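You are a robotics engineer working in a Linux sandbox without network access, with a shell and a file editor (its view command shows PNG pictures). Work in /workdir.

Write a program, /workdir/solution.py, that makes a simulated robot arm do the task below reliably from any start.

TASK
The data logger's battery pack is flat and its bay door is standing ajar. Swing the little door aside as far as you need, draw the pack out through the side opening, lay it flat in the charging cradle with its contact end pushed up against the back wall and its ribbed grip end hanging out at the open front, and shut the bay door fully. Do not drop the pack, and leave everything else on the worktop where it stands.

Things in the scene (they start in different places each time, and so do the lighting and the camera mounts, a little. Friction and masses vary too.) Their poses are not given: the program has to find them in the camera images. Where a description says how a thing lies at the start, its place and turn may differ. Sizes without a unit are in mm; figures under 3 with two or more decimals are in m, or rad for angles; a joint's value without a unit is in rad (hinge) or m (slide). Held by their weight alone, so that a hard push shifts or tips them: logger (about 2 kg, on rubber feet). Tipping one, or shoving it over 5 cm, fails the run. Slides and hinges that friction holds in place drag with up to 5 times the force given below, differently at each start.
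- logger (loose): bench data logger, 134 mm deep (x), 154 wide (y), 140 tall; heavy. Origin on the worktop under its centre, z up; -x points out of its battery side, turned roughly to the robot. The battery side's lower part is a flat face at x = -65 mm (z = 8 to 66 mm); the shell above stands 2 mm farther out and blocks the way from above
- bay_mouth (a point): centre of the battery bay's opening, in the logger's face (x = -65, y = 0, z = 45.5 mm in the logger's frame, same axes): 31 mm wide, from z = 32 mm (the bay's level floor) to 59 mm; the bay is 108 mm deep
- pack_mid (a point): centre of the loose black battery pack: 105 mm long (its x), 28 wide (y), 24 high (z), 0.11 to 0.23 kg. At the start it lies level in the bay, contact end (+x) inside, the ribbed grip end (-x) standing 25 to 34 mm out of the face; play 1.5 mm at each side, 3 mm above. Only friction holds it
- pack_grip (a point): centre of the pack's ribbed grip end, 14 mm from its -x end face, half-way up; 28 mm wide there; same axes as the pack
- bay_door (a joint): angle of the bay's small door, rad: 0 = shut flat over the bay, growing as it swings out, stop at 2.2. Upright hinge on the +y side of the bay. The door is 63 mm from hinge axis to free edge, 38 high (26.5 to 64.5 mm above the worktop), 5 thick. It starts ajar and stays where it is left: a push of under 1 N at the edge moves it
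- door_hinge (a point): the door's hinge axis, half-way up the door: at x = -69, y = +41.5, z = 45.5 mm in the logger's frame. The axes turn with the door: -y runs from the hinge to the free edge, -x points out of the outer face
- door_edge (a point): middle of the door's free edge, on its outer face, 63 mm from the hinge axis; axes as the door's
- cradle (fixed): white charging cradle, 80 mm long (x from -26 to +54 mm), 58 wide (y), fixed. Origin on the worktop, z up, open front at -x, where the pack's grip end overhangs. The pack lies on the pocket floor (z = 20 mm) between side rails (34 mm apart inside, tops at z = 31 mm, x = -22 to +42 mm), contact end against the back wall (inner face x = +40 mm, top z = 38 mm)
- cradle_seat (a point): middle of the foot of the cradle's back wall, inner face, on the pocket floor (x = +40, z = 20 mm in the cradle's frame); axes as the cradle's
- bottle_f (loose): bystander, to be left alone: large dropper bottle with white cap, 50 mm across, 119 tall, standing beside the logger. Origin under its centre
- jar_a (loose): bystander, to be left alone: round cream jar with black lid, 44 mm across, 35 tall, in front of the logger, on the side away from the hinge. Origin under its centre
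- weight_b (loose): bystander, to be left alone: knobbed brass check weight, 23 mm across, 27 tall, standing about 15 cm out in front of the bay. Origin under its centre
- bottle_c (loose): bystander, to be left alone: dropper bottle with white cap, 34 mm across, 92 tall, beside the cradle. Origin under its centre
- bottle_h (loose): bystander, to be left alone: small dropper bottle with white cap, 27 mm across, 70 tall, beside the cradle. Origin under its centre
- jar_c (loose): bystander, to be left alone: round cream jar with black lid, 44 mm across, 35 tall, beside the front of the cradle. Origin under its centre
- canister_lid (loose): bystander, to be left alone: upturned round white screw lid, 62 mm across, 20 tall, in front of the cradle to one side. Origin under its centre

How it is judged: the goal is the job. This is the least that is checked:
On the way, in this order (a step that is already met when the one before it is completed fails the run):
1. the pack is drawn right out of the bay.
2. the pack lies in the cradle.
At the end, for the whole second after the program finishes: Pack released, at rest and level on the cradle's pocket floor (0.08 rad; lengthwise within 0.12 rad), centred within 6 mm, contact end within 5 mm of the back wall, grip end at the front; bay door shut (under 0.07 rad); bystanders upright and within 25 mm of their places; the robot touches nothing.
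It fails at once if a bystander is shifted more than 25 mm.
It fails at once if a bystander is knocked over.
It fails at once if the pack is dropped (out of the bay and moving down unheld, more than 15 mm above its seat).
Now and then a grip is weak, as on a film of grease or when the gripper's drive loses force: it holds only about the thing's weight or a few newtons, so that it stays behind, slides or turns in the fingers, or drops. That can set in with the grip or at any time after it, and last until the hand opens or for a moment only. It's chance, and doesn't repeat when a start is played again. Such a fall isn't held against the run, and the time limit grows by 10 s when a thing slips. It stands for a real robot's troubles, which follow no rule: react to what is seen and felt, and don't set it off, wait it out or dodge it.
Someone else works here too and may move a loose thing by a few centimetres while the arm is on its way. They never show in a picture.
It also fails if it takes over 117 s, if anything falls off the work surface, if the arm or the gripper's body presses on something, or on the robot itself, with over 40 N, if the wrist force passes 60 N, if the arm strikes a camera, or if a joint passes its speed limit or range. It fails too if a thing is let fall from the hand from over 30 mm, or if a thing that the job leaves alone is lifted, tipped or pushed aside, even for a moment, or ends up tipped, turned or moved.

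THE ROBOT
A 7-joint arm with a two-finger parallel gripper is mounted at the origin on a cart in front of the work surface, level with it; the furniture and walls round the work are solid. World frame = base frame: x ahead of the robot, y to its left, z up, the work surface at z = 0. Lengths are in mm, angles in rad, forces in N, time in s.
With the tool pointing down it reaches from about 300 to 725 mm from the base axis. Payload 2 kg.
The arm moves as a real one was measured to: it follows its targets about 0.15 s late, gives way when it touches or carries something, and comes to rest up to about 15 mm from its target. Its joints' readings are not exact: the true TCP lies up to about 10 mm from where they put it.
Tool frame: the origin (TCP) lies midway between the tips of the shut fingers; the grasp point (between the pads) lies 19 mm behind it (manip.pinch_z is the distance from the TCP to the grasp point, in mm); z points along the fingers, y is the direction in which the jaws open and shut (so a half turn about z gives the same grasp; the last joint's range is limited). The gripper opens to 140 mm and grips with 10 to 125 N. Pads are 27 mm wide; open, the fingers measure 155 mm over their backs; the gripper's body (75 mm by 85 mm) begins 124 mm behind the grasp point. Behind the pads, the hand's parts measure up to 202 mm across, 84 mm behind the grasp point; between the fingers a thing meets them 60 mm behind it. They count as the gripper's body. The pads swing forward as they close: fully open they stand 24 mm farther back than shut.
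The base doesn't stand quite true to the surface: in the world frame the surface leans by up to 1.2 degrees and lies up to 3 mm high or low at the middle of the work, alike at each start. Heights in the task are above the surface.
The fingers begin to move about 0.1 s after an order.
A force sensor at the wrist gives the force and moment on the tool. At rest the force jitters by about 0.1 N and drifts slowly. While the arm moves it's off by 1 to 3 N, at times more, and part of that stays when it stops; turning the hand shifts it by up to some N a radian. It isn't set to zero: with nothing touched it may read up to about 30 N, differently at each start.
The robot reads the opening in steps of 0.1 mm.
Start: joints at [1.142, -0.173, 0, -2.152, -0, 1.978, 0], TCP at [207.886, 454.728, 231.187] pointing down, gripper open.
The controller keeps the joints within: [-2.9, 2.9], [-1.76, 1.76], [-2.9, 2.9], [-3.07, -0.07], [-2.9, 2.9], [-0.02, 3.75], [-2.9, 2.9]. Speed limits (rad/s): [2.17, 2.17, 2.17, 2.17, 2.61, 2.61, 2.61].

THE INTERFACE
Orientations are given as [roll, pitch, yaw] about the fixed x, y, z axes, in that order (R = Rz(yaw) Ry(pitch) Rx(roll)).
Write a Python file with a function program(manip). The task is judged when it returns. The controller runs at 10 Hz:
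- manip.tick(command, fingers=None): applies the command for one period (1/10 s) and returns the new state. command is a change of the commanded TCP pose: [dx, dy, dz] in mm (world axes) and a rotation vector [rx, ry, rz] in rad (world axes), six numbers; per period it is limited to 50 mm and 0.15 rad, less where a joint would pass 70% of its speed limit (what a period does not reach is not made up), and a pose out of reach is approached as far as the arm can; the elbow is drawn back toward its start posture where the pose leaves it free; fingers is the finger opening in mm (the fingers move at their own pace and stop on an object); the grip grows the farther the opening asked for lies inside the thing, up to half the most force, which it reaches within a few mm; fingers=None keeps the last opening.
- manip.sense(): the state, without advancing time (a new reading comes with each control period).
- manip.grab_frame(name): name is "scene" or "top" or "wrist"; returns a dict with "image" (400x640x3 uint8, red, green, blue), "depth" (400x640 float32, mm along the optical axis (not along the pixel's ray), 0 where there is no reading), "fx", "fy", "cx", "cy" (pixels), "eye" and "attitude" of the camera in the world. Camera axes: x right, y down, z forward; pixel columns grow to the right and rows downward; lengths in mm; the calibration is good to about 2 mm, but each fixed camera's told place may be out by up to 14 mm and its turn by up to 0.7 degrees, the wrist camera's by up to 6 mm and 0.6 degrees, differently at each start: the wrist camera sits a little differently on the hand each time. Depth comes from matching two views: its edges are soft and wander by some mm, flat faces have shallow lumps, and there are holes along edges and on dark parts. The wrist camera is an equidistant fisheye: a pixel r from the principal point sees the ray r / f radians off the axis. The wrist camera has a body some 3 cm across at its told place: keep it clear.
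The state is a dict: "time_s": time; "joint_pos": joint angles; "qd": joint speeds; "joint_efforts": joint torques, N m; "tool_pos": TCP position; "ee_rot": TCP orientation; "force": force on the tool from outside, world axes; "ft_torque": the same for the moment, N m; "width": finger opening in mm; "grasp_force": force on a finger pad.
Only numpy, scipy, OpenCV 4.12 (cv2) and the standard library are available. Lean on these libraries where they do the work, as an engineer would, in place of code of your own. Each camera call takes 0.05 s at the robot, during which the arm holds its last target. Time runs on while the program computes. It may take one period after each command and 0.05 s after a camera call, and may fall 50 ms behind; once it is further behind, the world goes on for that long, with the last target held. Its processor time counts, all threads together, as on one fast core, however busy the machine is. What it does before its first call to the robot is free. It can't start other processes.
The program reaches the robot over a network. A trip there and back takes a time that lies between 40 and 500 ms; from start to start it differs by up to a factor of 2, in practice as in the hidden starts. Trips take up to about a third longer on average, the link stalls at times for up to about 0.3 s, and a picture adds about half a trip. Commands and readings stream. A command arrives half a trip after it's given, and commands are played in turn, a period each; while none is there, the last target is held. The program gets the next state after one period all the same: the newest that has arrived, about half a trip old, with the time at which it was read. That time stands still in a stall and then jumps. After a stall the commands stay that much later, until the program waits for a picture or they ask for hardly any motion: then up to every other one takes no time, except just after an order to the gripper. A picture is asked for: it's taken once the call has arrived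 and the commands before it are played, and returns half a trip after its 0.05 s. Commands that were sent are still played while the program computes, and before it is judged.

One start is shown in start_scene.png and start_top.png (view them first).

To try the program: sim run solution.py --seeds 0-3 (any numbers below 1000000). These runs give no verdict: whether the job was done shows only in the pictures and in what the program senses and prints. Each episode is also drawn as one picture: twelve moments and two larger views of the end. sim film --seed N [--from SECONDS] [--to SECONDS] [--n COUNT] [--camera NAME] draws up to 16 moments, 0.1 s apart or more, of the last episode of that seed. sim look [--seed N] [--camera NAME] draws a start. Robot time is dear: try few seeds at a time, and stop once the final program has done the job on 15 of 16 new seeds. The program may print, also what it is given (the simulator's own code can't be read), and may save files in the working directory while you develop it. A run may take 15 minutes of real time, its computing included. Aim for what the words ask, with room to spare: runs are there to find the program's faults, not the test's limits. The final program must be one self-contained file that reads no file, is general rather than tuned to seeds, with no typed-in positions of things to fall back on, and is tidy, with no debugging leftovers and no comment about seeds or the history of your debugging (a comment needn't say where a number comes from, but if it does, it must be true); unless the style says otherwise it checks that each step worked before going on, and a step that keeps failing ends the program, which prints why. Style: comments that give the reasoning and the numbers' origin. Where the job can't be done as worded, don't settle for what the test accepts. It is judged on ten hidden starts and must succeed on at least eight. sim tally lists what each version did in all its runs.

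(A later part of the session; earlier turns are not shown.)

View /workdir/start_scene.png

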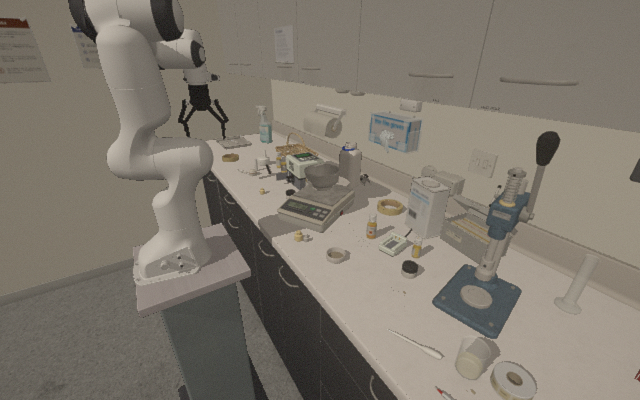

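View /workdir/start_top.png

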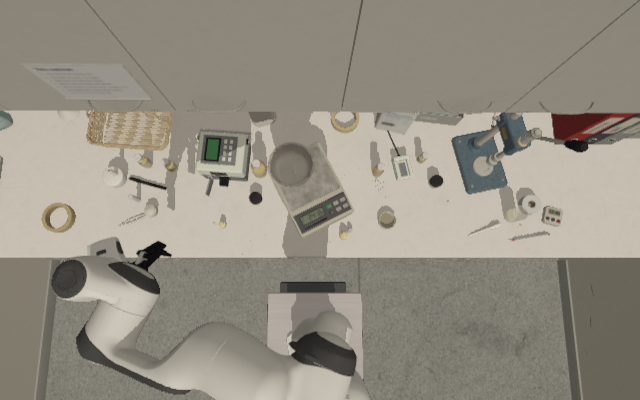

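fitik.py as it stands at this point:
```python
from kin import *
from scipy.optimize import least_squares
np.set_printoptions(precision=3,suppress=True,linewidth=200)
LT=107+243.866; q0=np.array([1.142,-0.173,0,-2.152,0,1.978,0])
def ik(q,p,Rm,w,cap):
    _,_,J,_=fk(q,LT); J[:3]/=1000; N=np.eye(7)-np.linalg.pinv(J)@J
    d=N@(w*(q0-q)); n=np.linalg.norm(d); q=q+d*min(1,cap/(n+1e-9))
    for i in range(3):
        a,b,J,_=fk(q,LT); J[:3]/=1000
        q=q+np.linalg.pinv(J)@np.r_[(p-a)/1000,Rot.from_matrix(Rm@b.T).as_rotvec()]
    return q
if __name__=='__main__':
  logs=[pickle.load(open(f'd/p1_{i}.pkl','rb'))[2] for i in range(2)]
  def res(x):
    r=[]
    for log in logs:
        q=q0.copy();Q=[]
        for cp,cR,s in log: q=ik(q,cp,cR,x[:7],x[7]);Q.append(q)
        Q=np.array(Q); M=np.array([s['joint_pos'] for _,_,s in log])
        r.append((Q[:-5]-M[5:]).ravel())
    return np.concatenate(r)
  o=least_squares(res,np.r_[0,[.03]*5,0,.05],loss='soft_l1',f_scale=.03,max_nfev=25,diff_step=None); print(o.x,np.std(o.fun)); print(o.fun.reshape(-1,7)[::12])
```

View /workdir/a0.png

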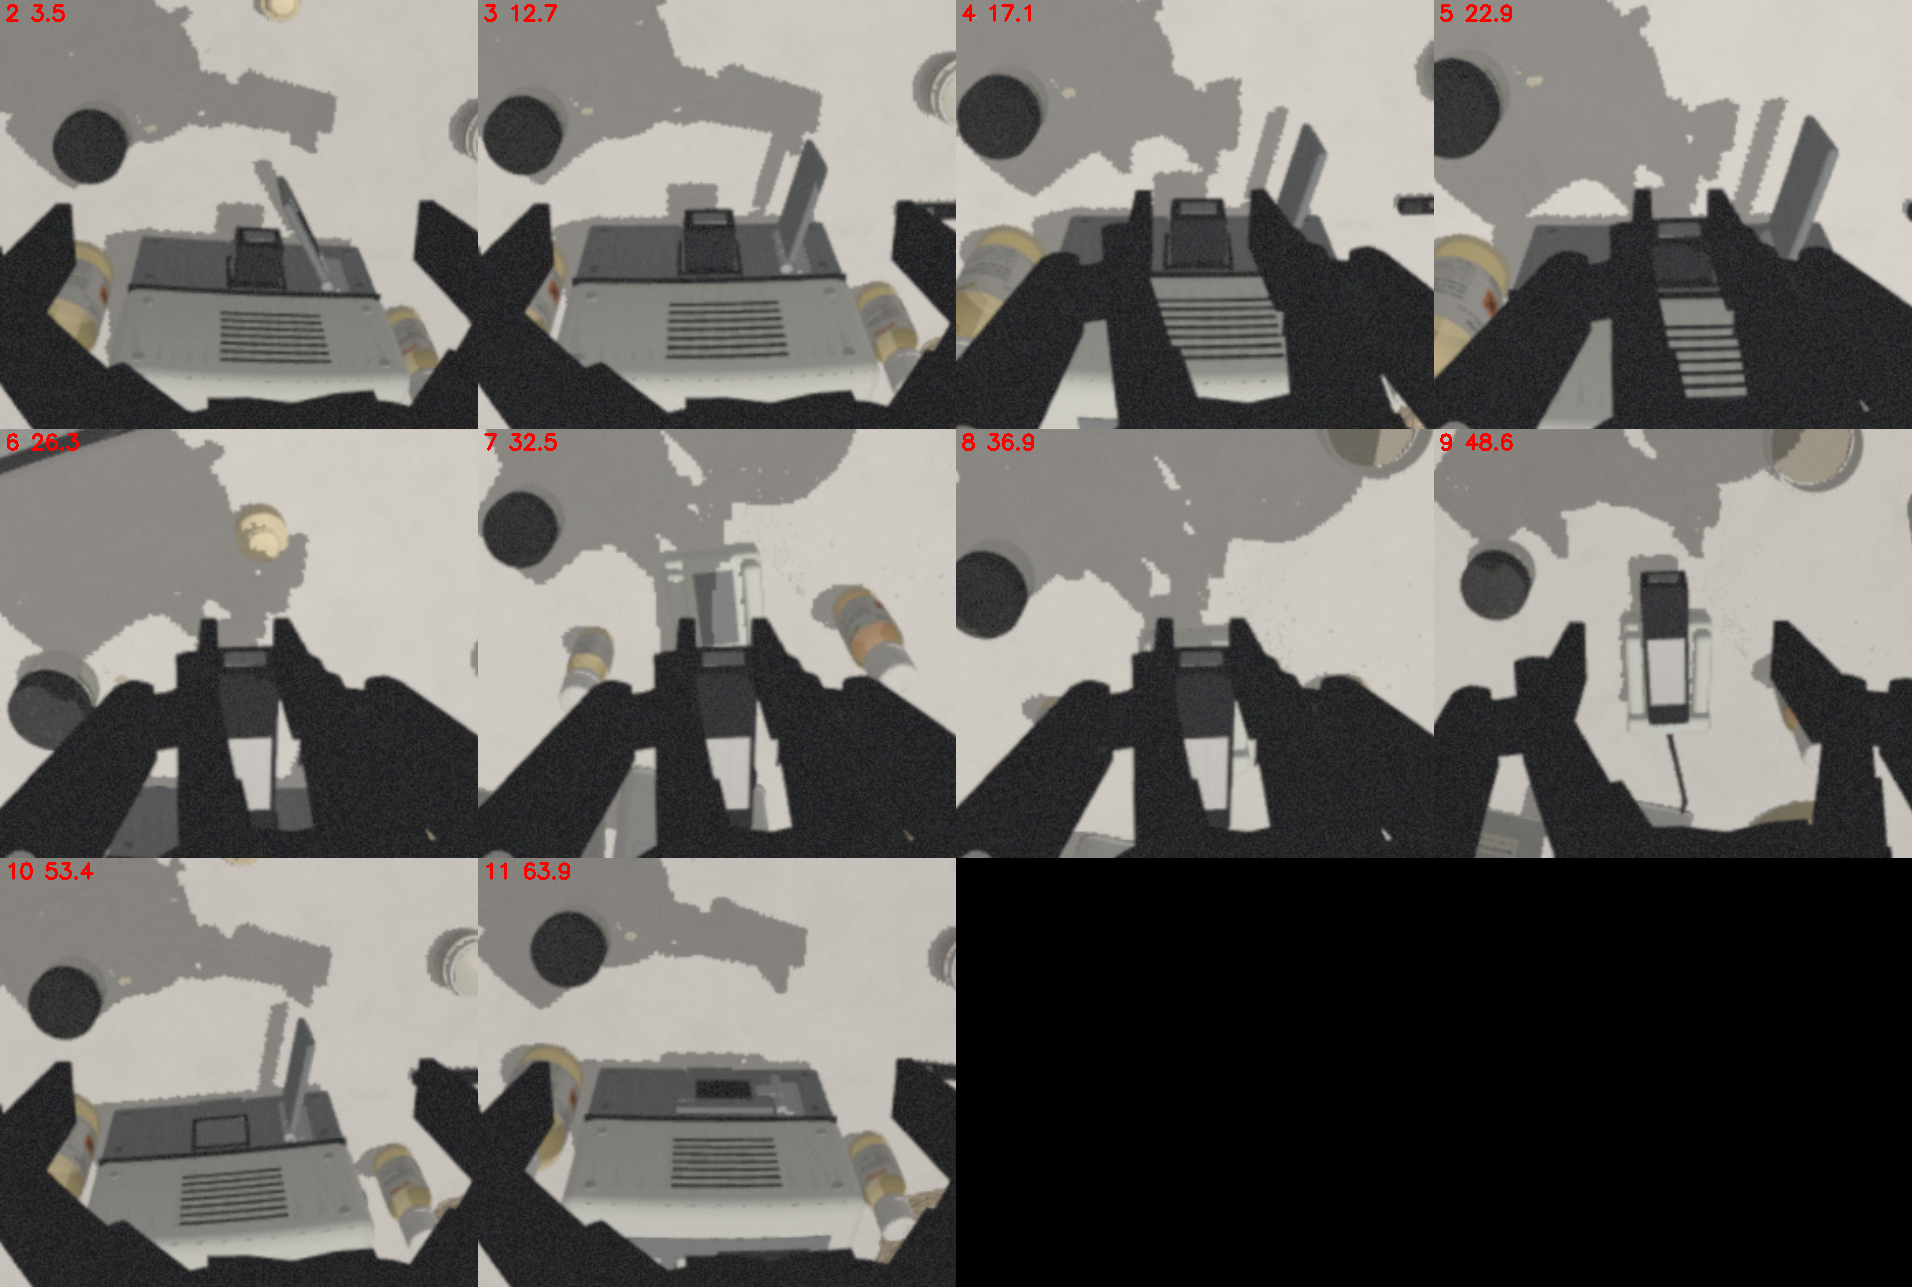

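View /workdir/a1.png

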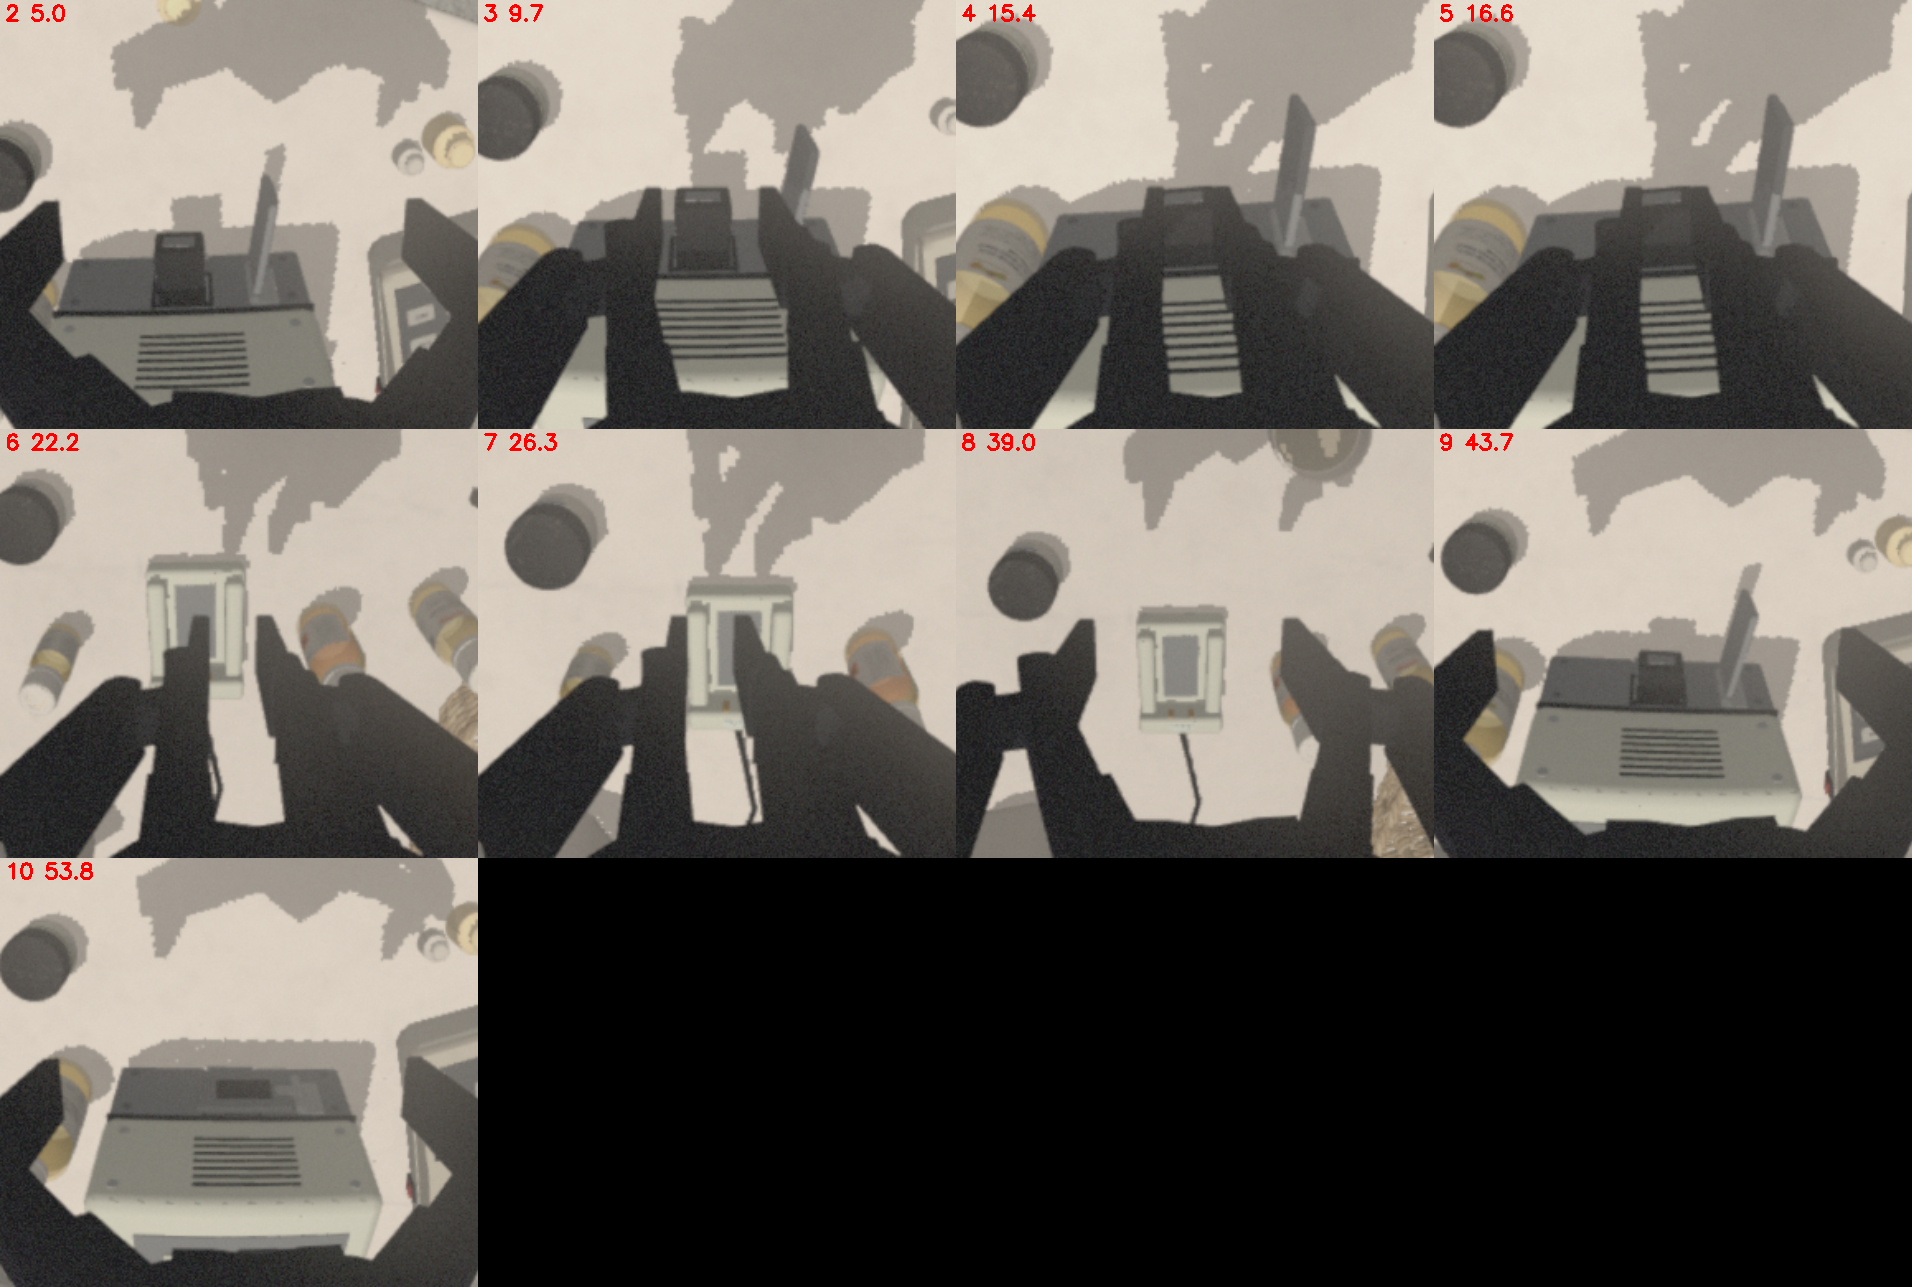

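```bash
cd /workdir; cat > idn.py <<'E'
from fitik import *
import glob
def load(fn):
    log,fr=pickle.load(open(fn,'rb')); s0=fr[0][2]; p=s0['tool_pos'].copy(); Rm=R(s0['ee_rot']); out=[]
    cuts=sorted(set([0]+[k for *_,k in fr]+[len(log)]))
    for c,w,s in log:
        p=p+c[:3]; Rm=Rot.from_rotvec(c[3:]).as_matrix()@Rm; out.append((p,Rm,s))
    ts=np.array([s['time_s'] for *_,s in out]); tp=ts.copy()
    for a,b in zip(cuts,cuts[1:]):
        i=np.arange(a,b); tp[a:b]=np.percentile(ts[a:b]-.1*i,70)+.1*i
    return out,ts,tp
if __name__=='__main__':
  im=np.full((900,1800,3),255,np.uint8)
  for fn,col in (('d/r_14058029.pkl',(255,0,0)),('d/r_14058041.pkl',(0,0,255))):
    out,ts,tp=load(fn); D=0.30
    for i,(_,_,s) in enumerate(out):
        k=np.interp(ts[i]-D,tp,np.arange(len(tp))); a=int(k); b=min(a+1,len(tp)-1); u=k-a
        if np.linalg.norm(s['force']-np.median([o[2]['force'] for o in out],0))>3: continue
        _,Rm,J,_=fk(s['joint_pos'],LT); J[:3]/=1000
        e=sum(w*np.r_[(out[j][0]-s['tool_pos'])/1000,Rot.from_matrix(out[j][1]@Rm.T).as_rotvec()] for j,w in((a,1-u),(b,u)))
        eq=np.linalg.pinv(J)@e; qd=s['qd']
        X=np.r_[qd,qd[0]+qd[2]];Y=np.r_[eq,eq[0]+eq[2]]
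        for j in range(8):
            x,y=X[j]*1200,Y[j]*4000
            if abs(x)<225 and abs(y)<225: cv2.circle(im,(int(225+450*(j%4)+x),int(225+450*(j//4)-y)),2,col,-1)
  for j in range(8):
    cx,cy=225+450*(j%4),225+450*(j//4); cv2.line(im,(cx,cy-220),(cx,cy+220),(0,0,0))
    for g in range(-5,6): cv2.line(im,(cx-215,cy+40*g),(cx+215,cy+40*g),(200,200,200) if g else (0,0,0))
  cv2.imwrite('a.png',im)
E
python3 idn.py
```

View /workdir/a.png

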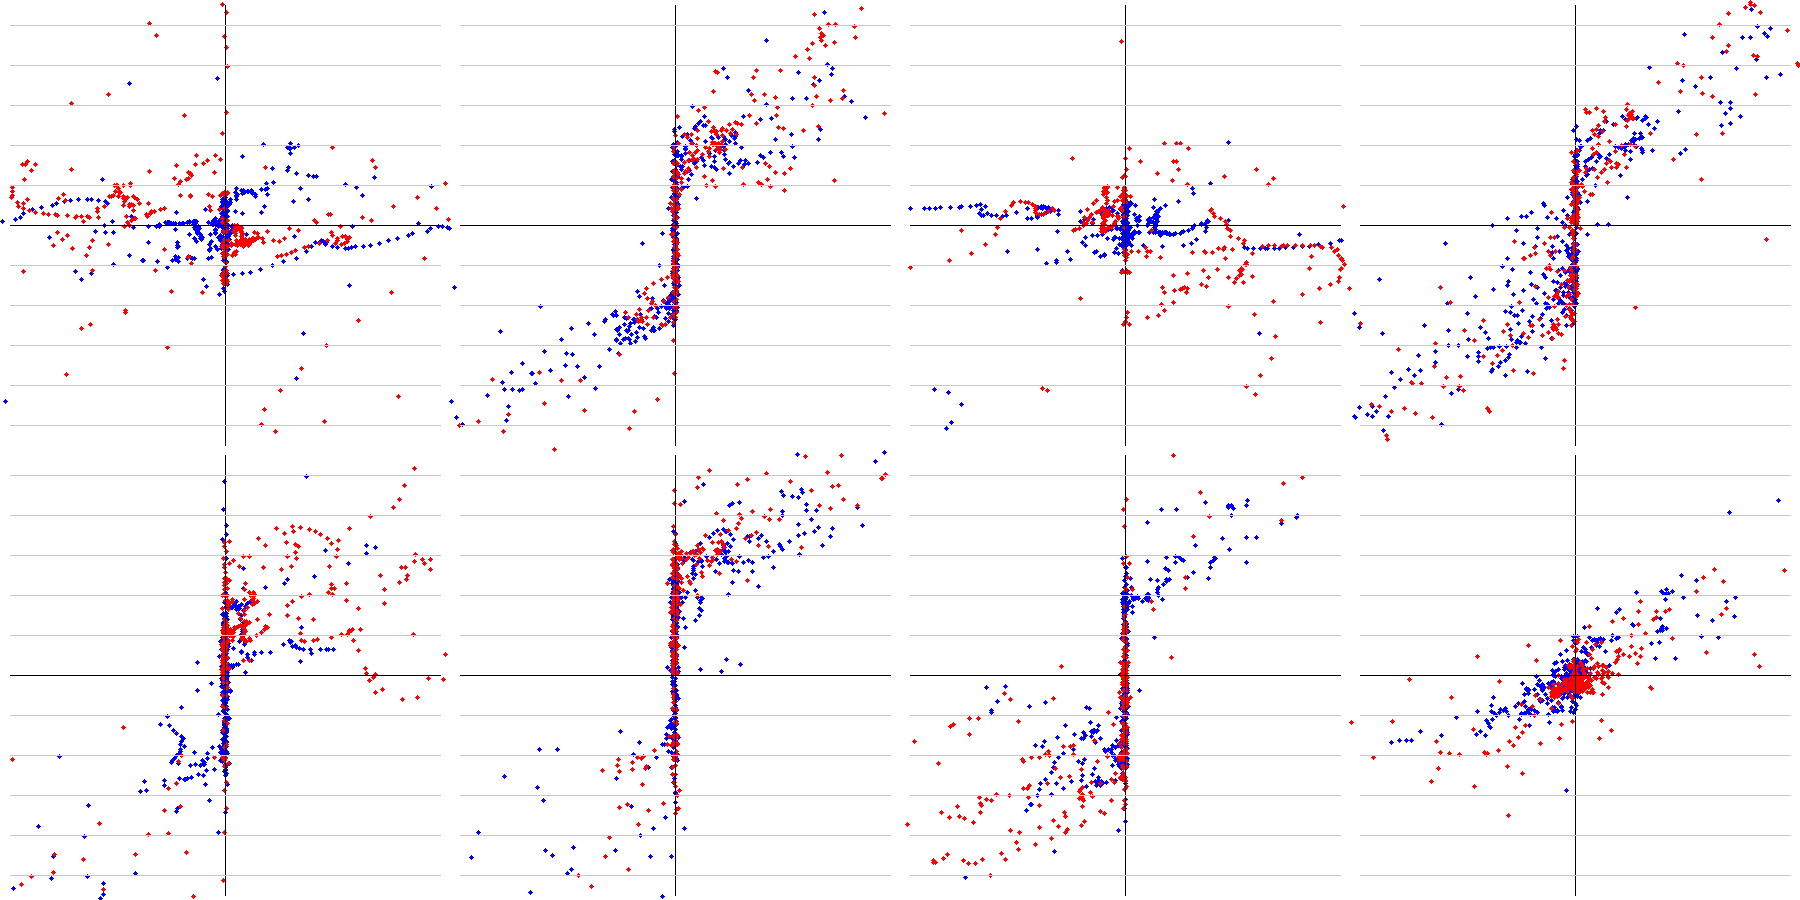

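```bash
cd /workdir; which gcc cc g++; cat > idn2.py <<'E'
from idn import *
out,ts,tp=load('d/r_14058029.pkl')
for p,Rm,s in out[105:160:2]: print('%.1f'%s['time_s'],s['joint_pos'],s['qd'].round(2),s['joint_efforts'].round(2))
Kq=np.array([40,30,50,25,35,25,10.]);Kx=np.array([750,750,750,15,15,15.])
im=np.full((900,1800,3),255,np.uint8)
for fn,col in (('d/r_14058029.pkl',(255,0,0)),('d/r_14058041.pkl',(0,0,255))):
    out,ts,tp=load(fn); D=0.30
    for i,(_,_,s) in enumerate(out):
        k=np.interp(ts[i]-D,tp,np.arange(len(tp))); a=int(k); b=min(a+1,len(tp)-1); u=k-a
        if np.linalg.norm(s['force']-np.median([o[2]['force'] for o in out],0))>3: continue
        _,Rm,J,_=fk(s['joint_pos'],LT); J[:3]/=1000; Jf=fk(s['joint_pos'],107)[2]; Jf[:3]/=1000
        e=sum(w*np.r_[(out[j][0]-s['tool_pos'])/1000,Rot.from_matrix(out[j][1]@Rm.T).as_rotvec()] for j,w in((a,1-u),(b,u)))
        eq=np.linalg.pinv(J)@e; qd=s['qd']; eq=Kq*eq+Jf.T@(Kx*(Jf@eq))
        X=np.r_[qd,qd[0]+qd[2]];Y=np.r_[eq,eq[0]+eq[2]]
        for j in range(8):
            x,y=X[j]*1200,Y[j]*80
            if abs(x)<225 and abs(y)<225: cv2.circle(im,(int(225+450*(j%4)+x),int(225+450*(j//4)-y)),2,col,-1)
for j in range(8):
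    cx,cy=225+450*(j%4),225+450*(j//4); cv2.line(im,(cx,cy-220),(cx,cy+220),(0,0,0))
    for g in range(-5,6): cv2.line(im,(cx-215,cy+40*g),(cx+215,cy+40*g),(200,200,200) if g else (0,0,0))
cv2.imwrite('a.png',im)
E
python3 idn2.py
```

View /workdir/a.png

```text
11.7 [ 0.972  0.226 -0.075 -2.109 -0.348  2.408  1.393] [ 0.   -0.2   0.   -0.09 -0.   -0.1   0.  ] [  1.38 -36.52  -0.63  21.13   0.66   1.98  -0.22]
11.9 [ 0.972  0.206 -0.077 -2.121 -0.348  2.4    1.393] [ 0.   -0.02 -0.03 -0.03 -0.   -0.    0.  ] [  0.38 -37.43  -1.08  21.9    0.62   2.06  -0.35]
12.1 [ 0.972  0.204 -0.083 -2.122 -0.348  2.4    1.389] [-0.   -0.02 -0.03  0.   -0.   -0.01 -0.04] [  0.2  -38.64  -0.72  22.2    0.69   2.07  -0.41]
12.8 [ 0.972  0.189 -0.089 -2.129 -0.348  2.392  1.381] [-0. -0.  0.  0.  0.  0. -0.] [ -0.08 -37.42  -0.42  22.11   0.77   2.1   -0.32]
13.0 [ 0.972  0.189 -0.089 -2.129 -0.348  2.392  1.381] [ 0.  0. -0.  0.  0. -0.  0.] [ -0.08 -37.43  -0.41  22.08   0.75   2.16  -0.35]
13.2 [ 0.972  0.189 -0.089 -2.129 -0.348  2.392  1.381] [-0. -0.  0.  0.  0. -0.  0.] [ -0.14 -37.41  -0.29  22.05   0.74   2.14  -0.39]
13.4 [ 0.972  0.189 -0.089 -2.129 -0.348  2.392  1.381] [ 0. -0.  0. -0.  0. -0. -0.] [ -0.23 -37.42  -0.16  22.09   0.71   2.12  -0.39]
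13.6 [ 0.969  0.189 -0.089 -2.13  -0.348  2.392  1.379] [-0.04  0.    0.   -0.01  0.    0.   -0.03] [ -1.05 -35.65  -1.09  21.85   0.7    2.29  -0.38]
13.8 [ 0.956  0.19  -0.089 -2.133 -0.348  2.392  1.369] [-0.07  0.02 -0.    0.    0.   -0.   -0.06] [ -0.23 -33.71  -0.7   21.92   0.72   2.89  -0.38]
14.0 [ 0.945  0.199 -0.089 -2.133 -0.348  2.392  1.36 ] [-0.04  0.06 -0.    0.   -0.   -0.   -0.03] [  0.09 -34.87  -0.49  23.44   0.75   3.69  -0.4 ]
14.2 [ 0.942  0.205 -0.089 -2.131 -0.348  2.392  1.357] [-0.    0.    0.    0.01 -0.    0.   -0.  ] [  0.22 -35.17  -0.21  23.36   0.75   3.73  -0.39]
14.4 [ 0.942  0.206 -0.089 -2.128 -0.348  2.392  1.357] [-0.    0.01 -0.    0.02  0.    0.    0.  ] [  0.6  -34.57   0.32  23.22   0.79   3.65  -0.4 ]
14.6 [ 0.942  0.211 -0.089 -2.121 -0.348  2.392  1.357] [-0.    0.04 -0.    0.05 -0.    0.   -0.  ] [  0.63 -34.78   0.46  23.3    0.82   3.56  -0.35]
14.8 [ 0.942  0.221 -0.089 -2.11  -0.348  2.392  1.356] [-0.    0.05 -0.    0.06 -0.    0.   -0.  ] [  0.56 -35.22   0.45  23.23   0.93   3.53  -0.37]
15.0 [ 0.942  0.23  -0.089 -2.1   -0.348  2.392  1.356] [ 0.    0.05 -0.    0.05  0.   -0.   -0.  ] [  0.7  -35.58   0.62  23.24   0.94   3.49  -0.38]
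15.2 [ 0.942  0.238 -0.089 -2.092 -0.348  2.392  1.356] [-0.    0.03 -0.    0.03  0.   -0.   -0.  ] [  0.85 -35.92   0.77  23.22   1.     3.44  -0.36]
15.4 [ 0.942  0.241 -0.089 -2.089 -0.348  2.392  1.356] [ 0.  0.  0.  0. -0. -0. -0.] [  0.8  -36.08   0.68  23.34   1.01   3.44  -0.34]
15.6 [ 0.942  0.241 -0.088 -2.088 -0.348  2.392  1.356] [ 0.  0.  0.  0.  0. -0. -0.] [  1.   -36.1    0.78  23.04   0.96   3.38  -0.32]
15.8 [ 0.942  0.241 -0.087 -2.088 -0.348  2.392  1.356] [ 0. -0.  0.  0.  0.  0.  0.] [  0.97 -36.32   0.73  22.54   0.98   3.23  -0.26]
16.0 [ 0.942  0.241 -0.087 -2.088 -0.348  2.392  1.356] [-0.  0.  0. -0.  0.  0. -0.] [  1.04 -36.61   0.74  22.1    0.93   3.2   -0.26]
16.2 [ 0.942  0.241 -0.086 -2.089 -0.348  2.392  1.356] [ 0.    0.    0.   -0.01 -0.    0.   -0.  ] [  1.   -36.96   0.71  21.8    0.84   3.15  -0.21]
16.4 [ 0.942  0.241 -0.086 -2.09  -0.348  2.392  1.356] [ 0.    0.    0.   -0.01  0.    0.   -0.  ] [  1.02 -37.66   0.73  21.8    0.85   3.21  -0.25]
16.6 [ 0.942  0.241 -0.086 -2.092 -0.348  2.392  1.356] [ 0.   -0.   -0.   -0.01 -0.   -0.    0.  ] [  0.99 -38.37   0.7   21.82   0.83   3.23  -0.21]
17.2 [ 0.942  0.237 -0.086 -2.097 -0.348  2.392  1.356] [-0.   -0.01  0.   -0.01 -0.   -0.    0.  ] [  0.8  -38.81   0.61  21.74   0.71   3.18  -0.24]
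17.4 [ 0.942  0.236 -0.086 -2.098 -0.348  2.392  1.356] [ 0. -0.  0. -0. -0.  0.  0.] [  0.83 -38.94   0.62  21.89   0.74   3.21  -0.19]
17.6 [ 0.942  0.236 -0.086 -2.1   -0.348  2.392  1.356] [ 0.    0.    0.   -0.02  0.    0.   -0.  ] [ -0.22 -37.67  -0.31  21.54   0.67   3.33  -0.21]
17.8 [ 0.939  0.236 -0.086 -2.109 -0.348  2.395  1.356] [-0.04  0.    0.   -0.06  0.    0.05 -0.  ] [ -0.63 -35.26  -0.98  21.51   0.47   3.71  -0.26]
18.0 [ 0.93   0.243 -0.086 -2.117 -0.348  2.411  1.356] [-0.04  0.08 -0.   -0.01  0.    0.1   0.  ] [ -0.23 -34.99  -0.86  21.41   0.34   3.7   -0.34]
which: no gcc in (/usr/local/sbin:/usr/local/bin:/usr/sbin:/usr/bin:/sbin:/bin)
which: no cc in (/usr/local/sbin:/usr/local/bin:/usr/sbin:/usr/bin:/sbin:/bin)
which: no g++ in (/usr/local/sbin:/usr/local/bin:/usr/sbin:/usr/bin:/sbin:/bin)
```

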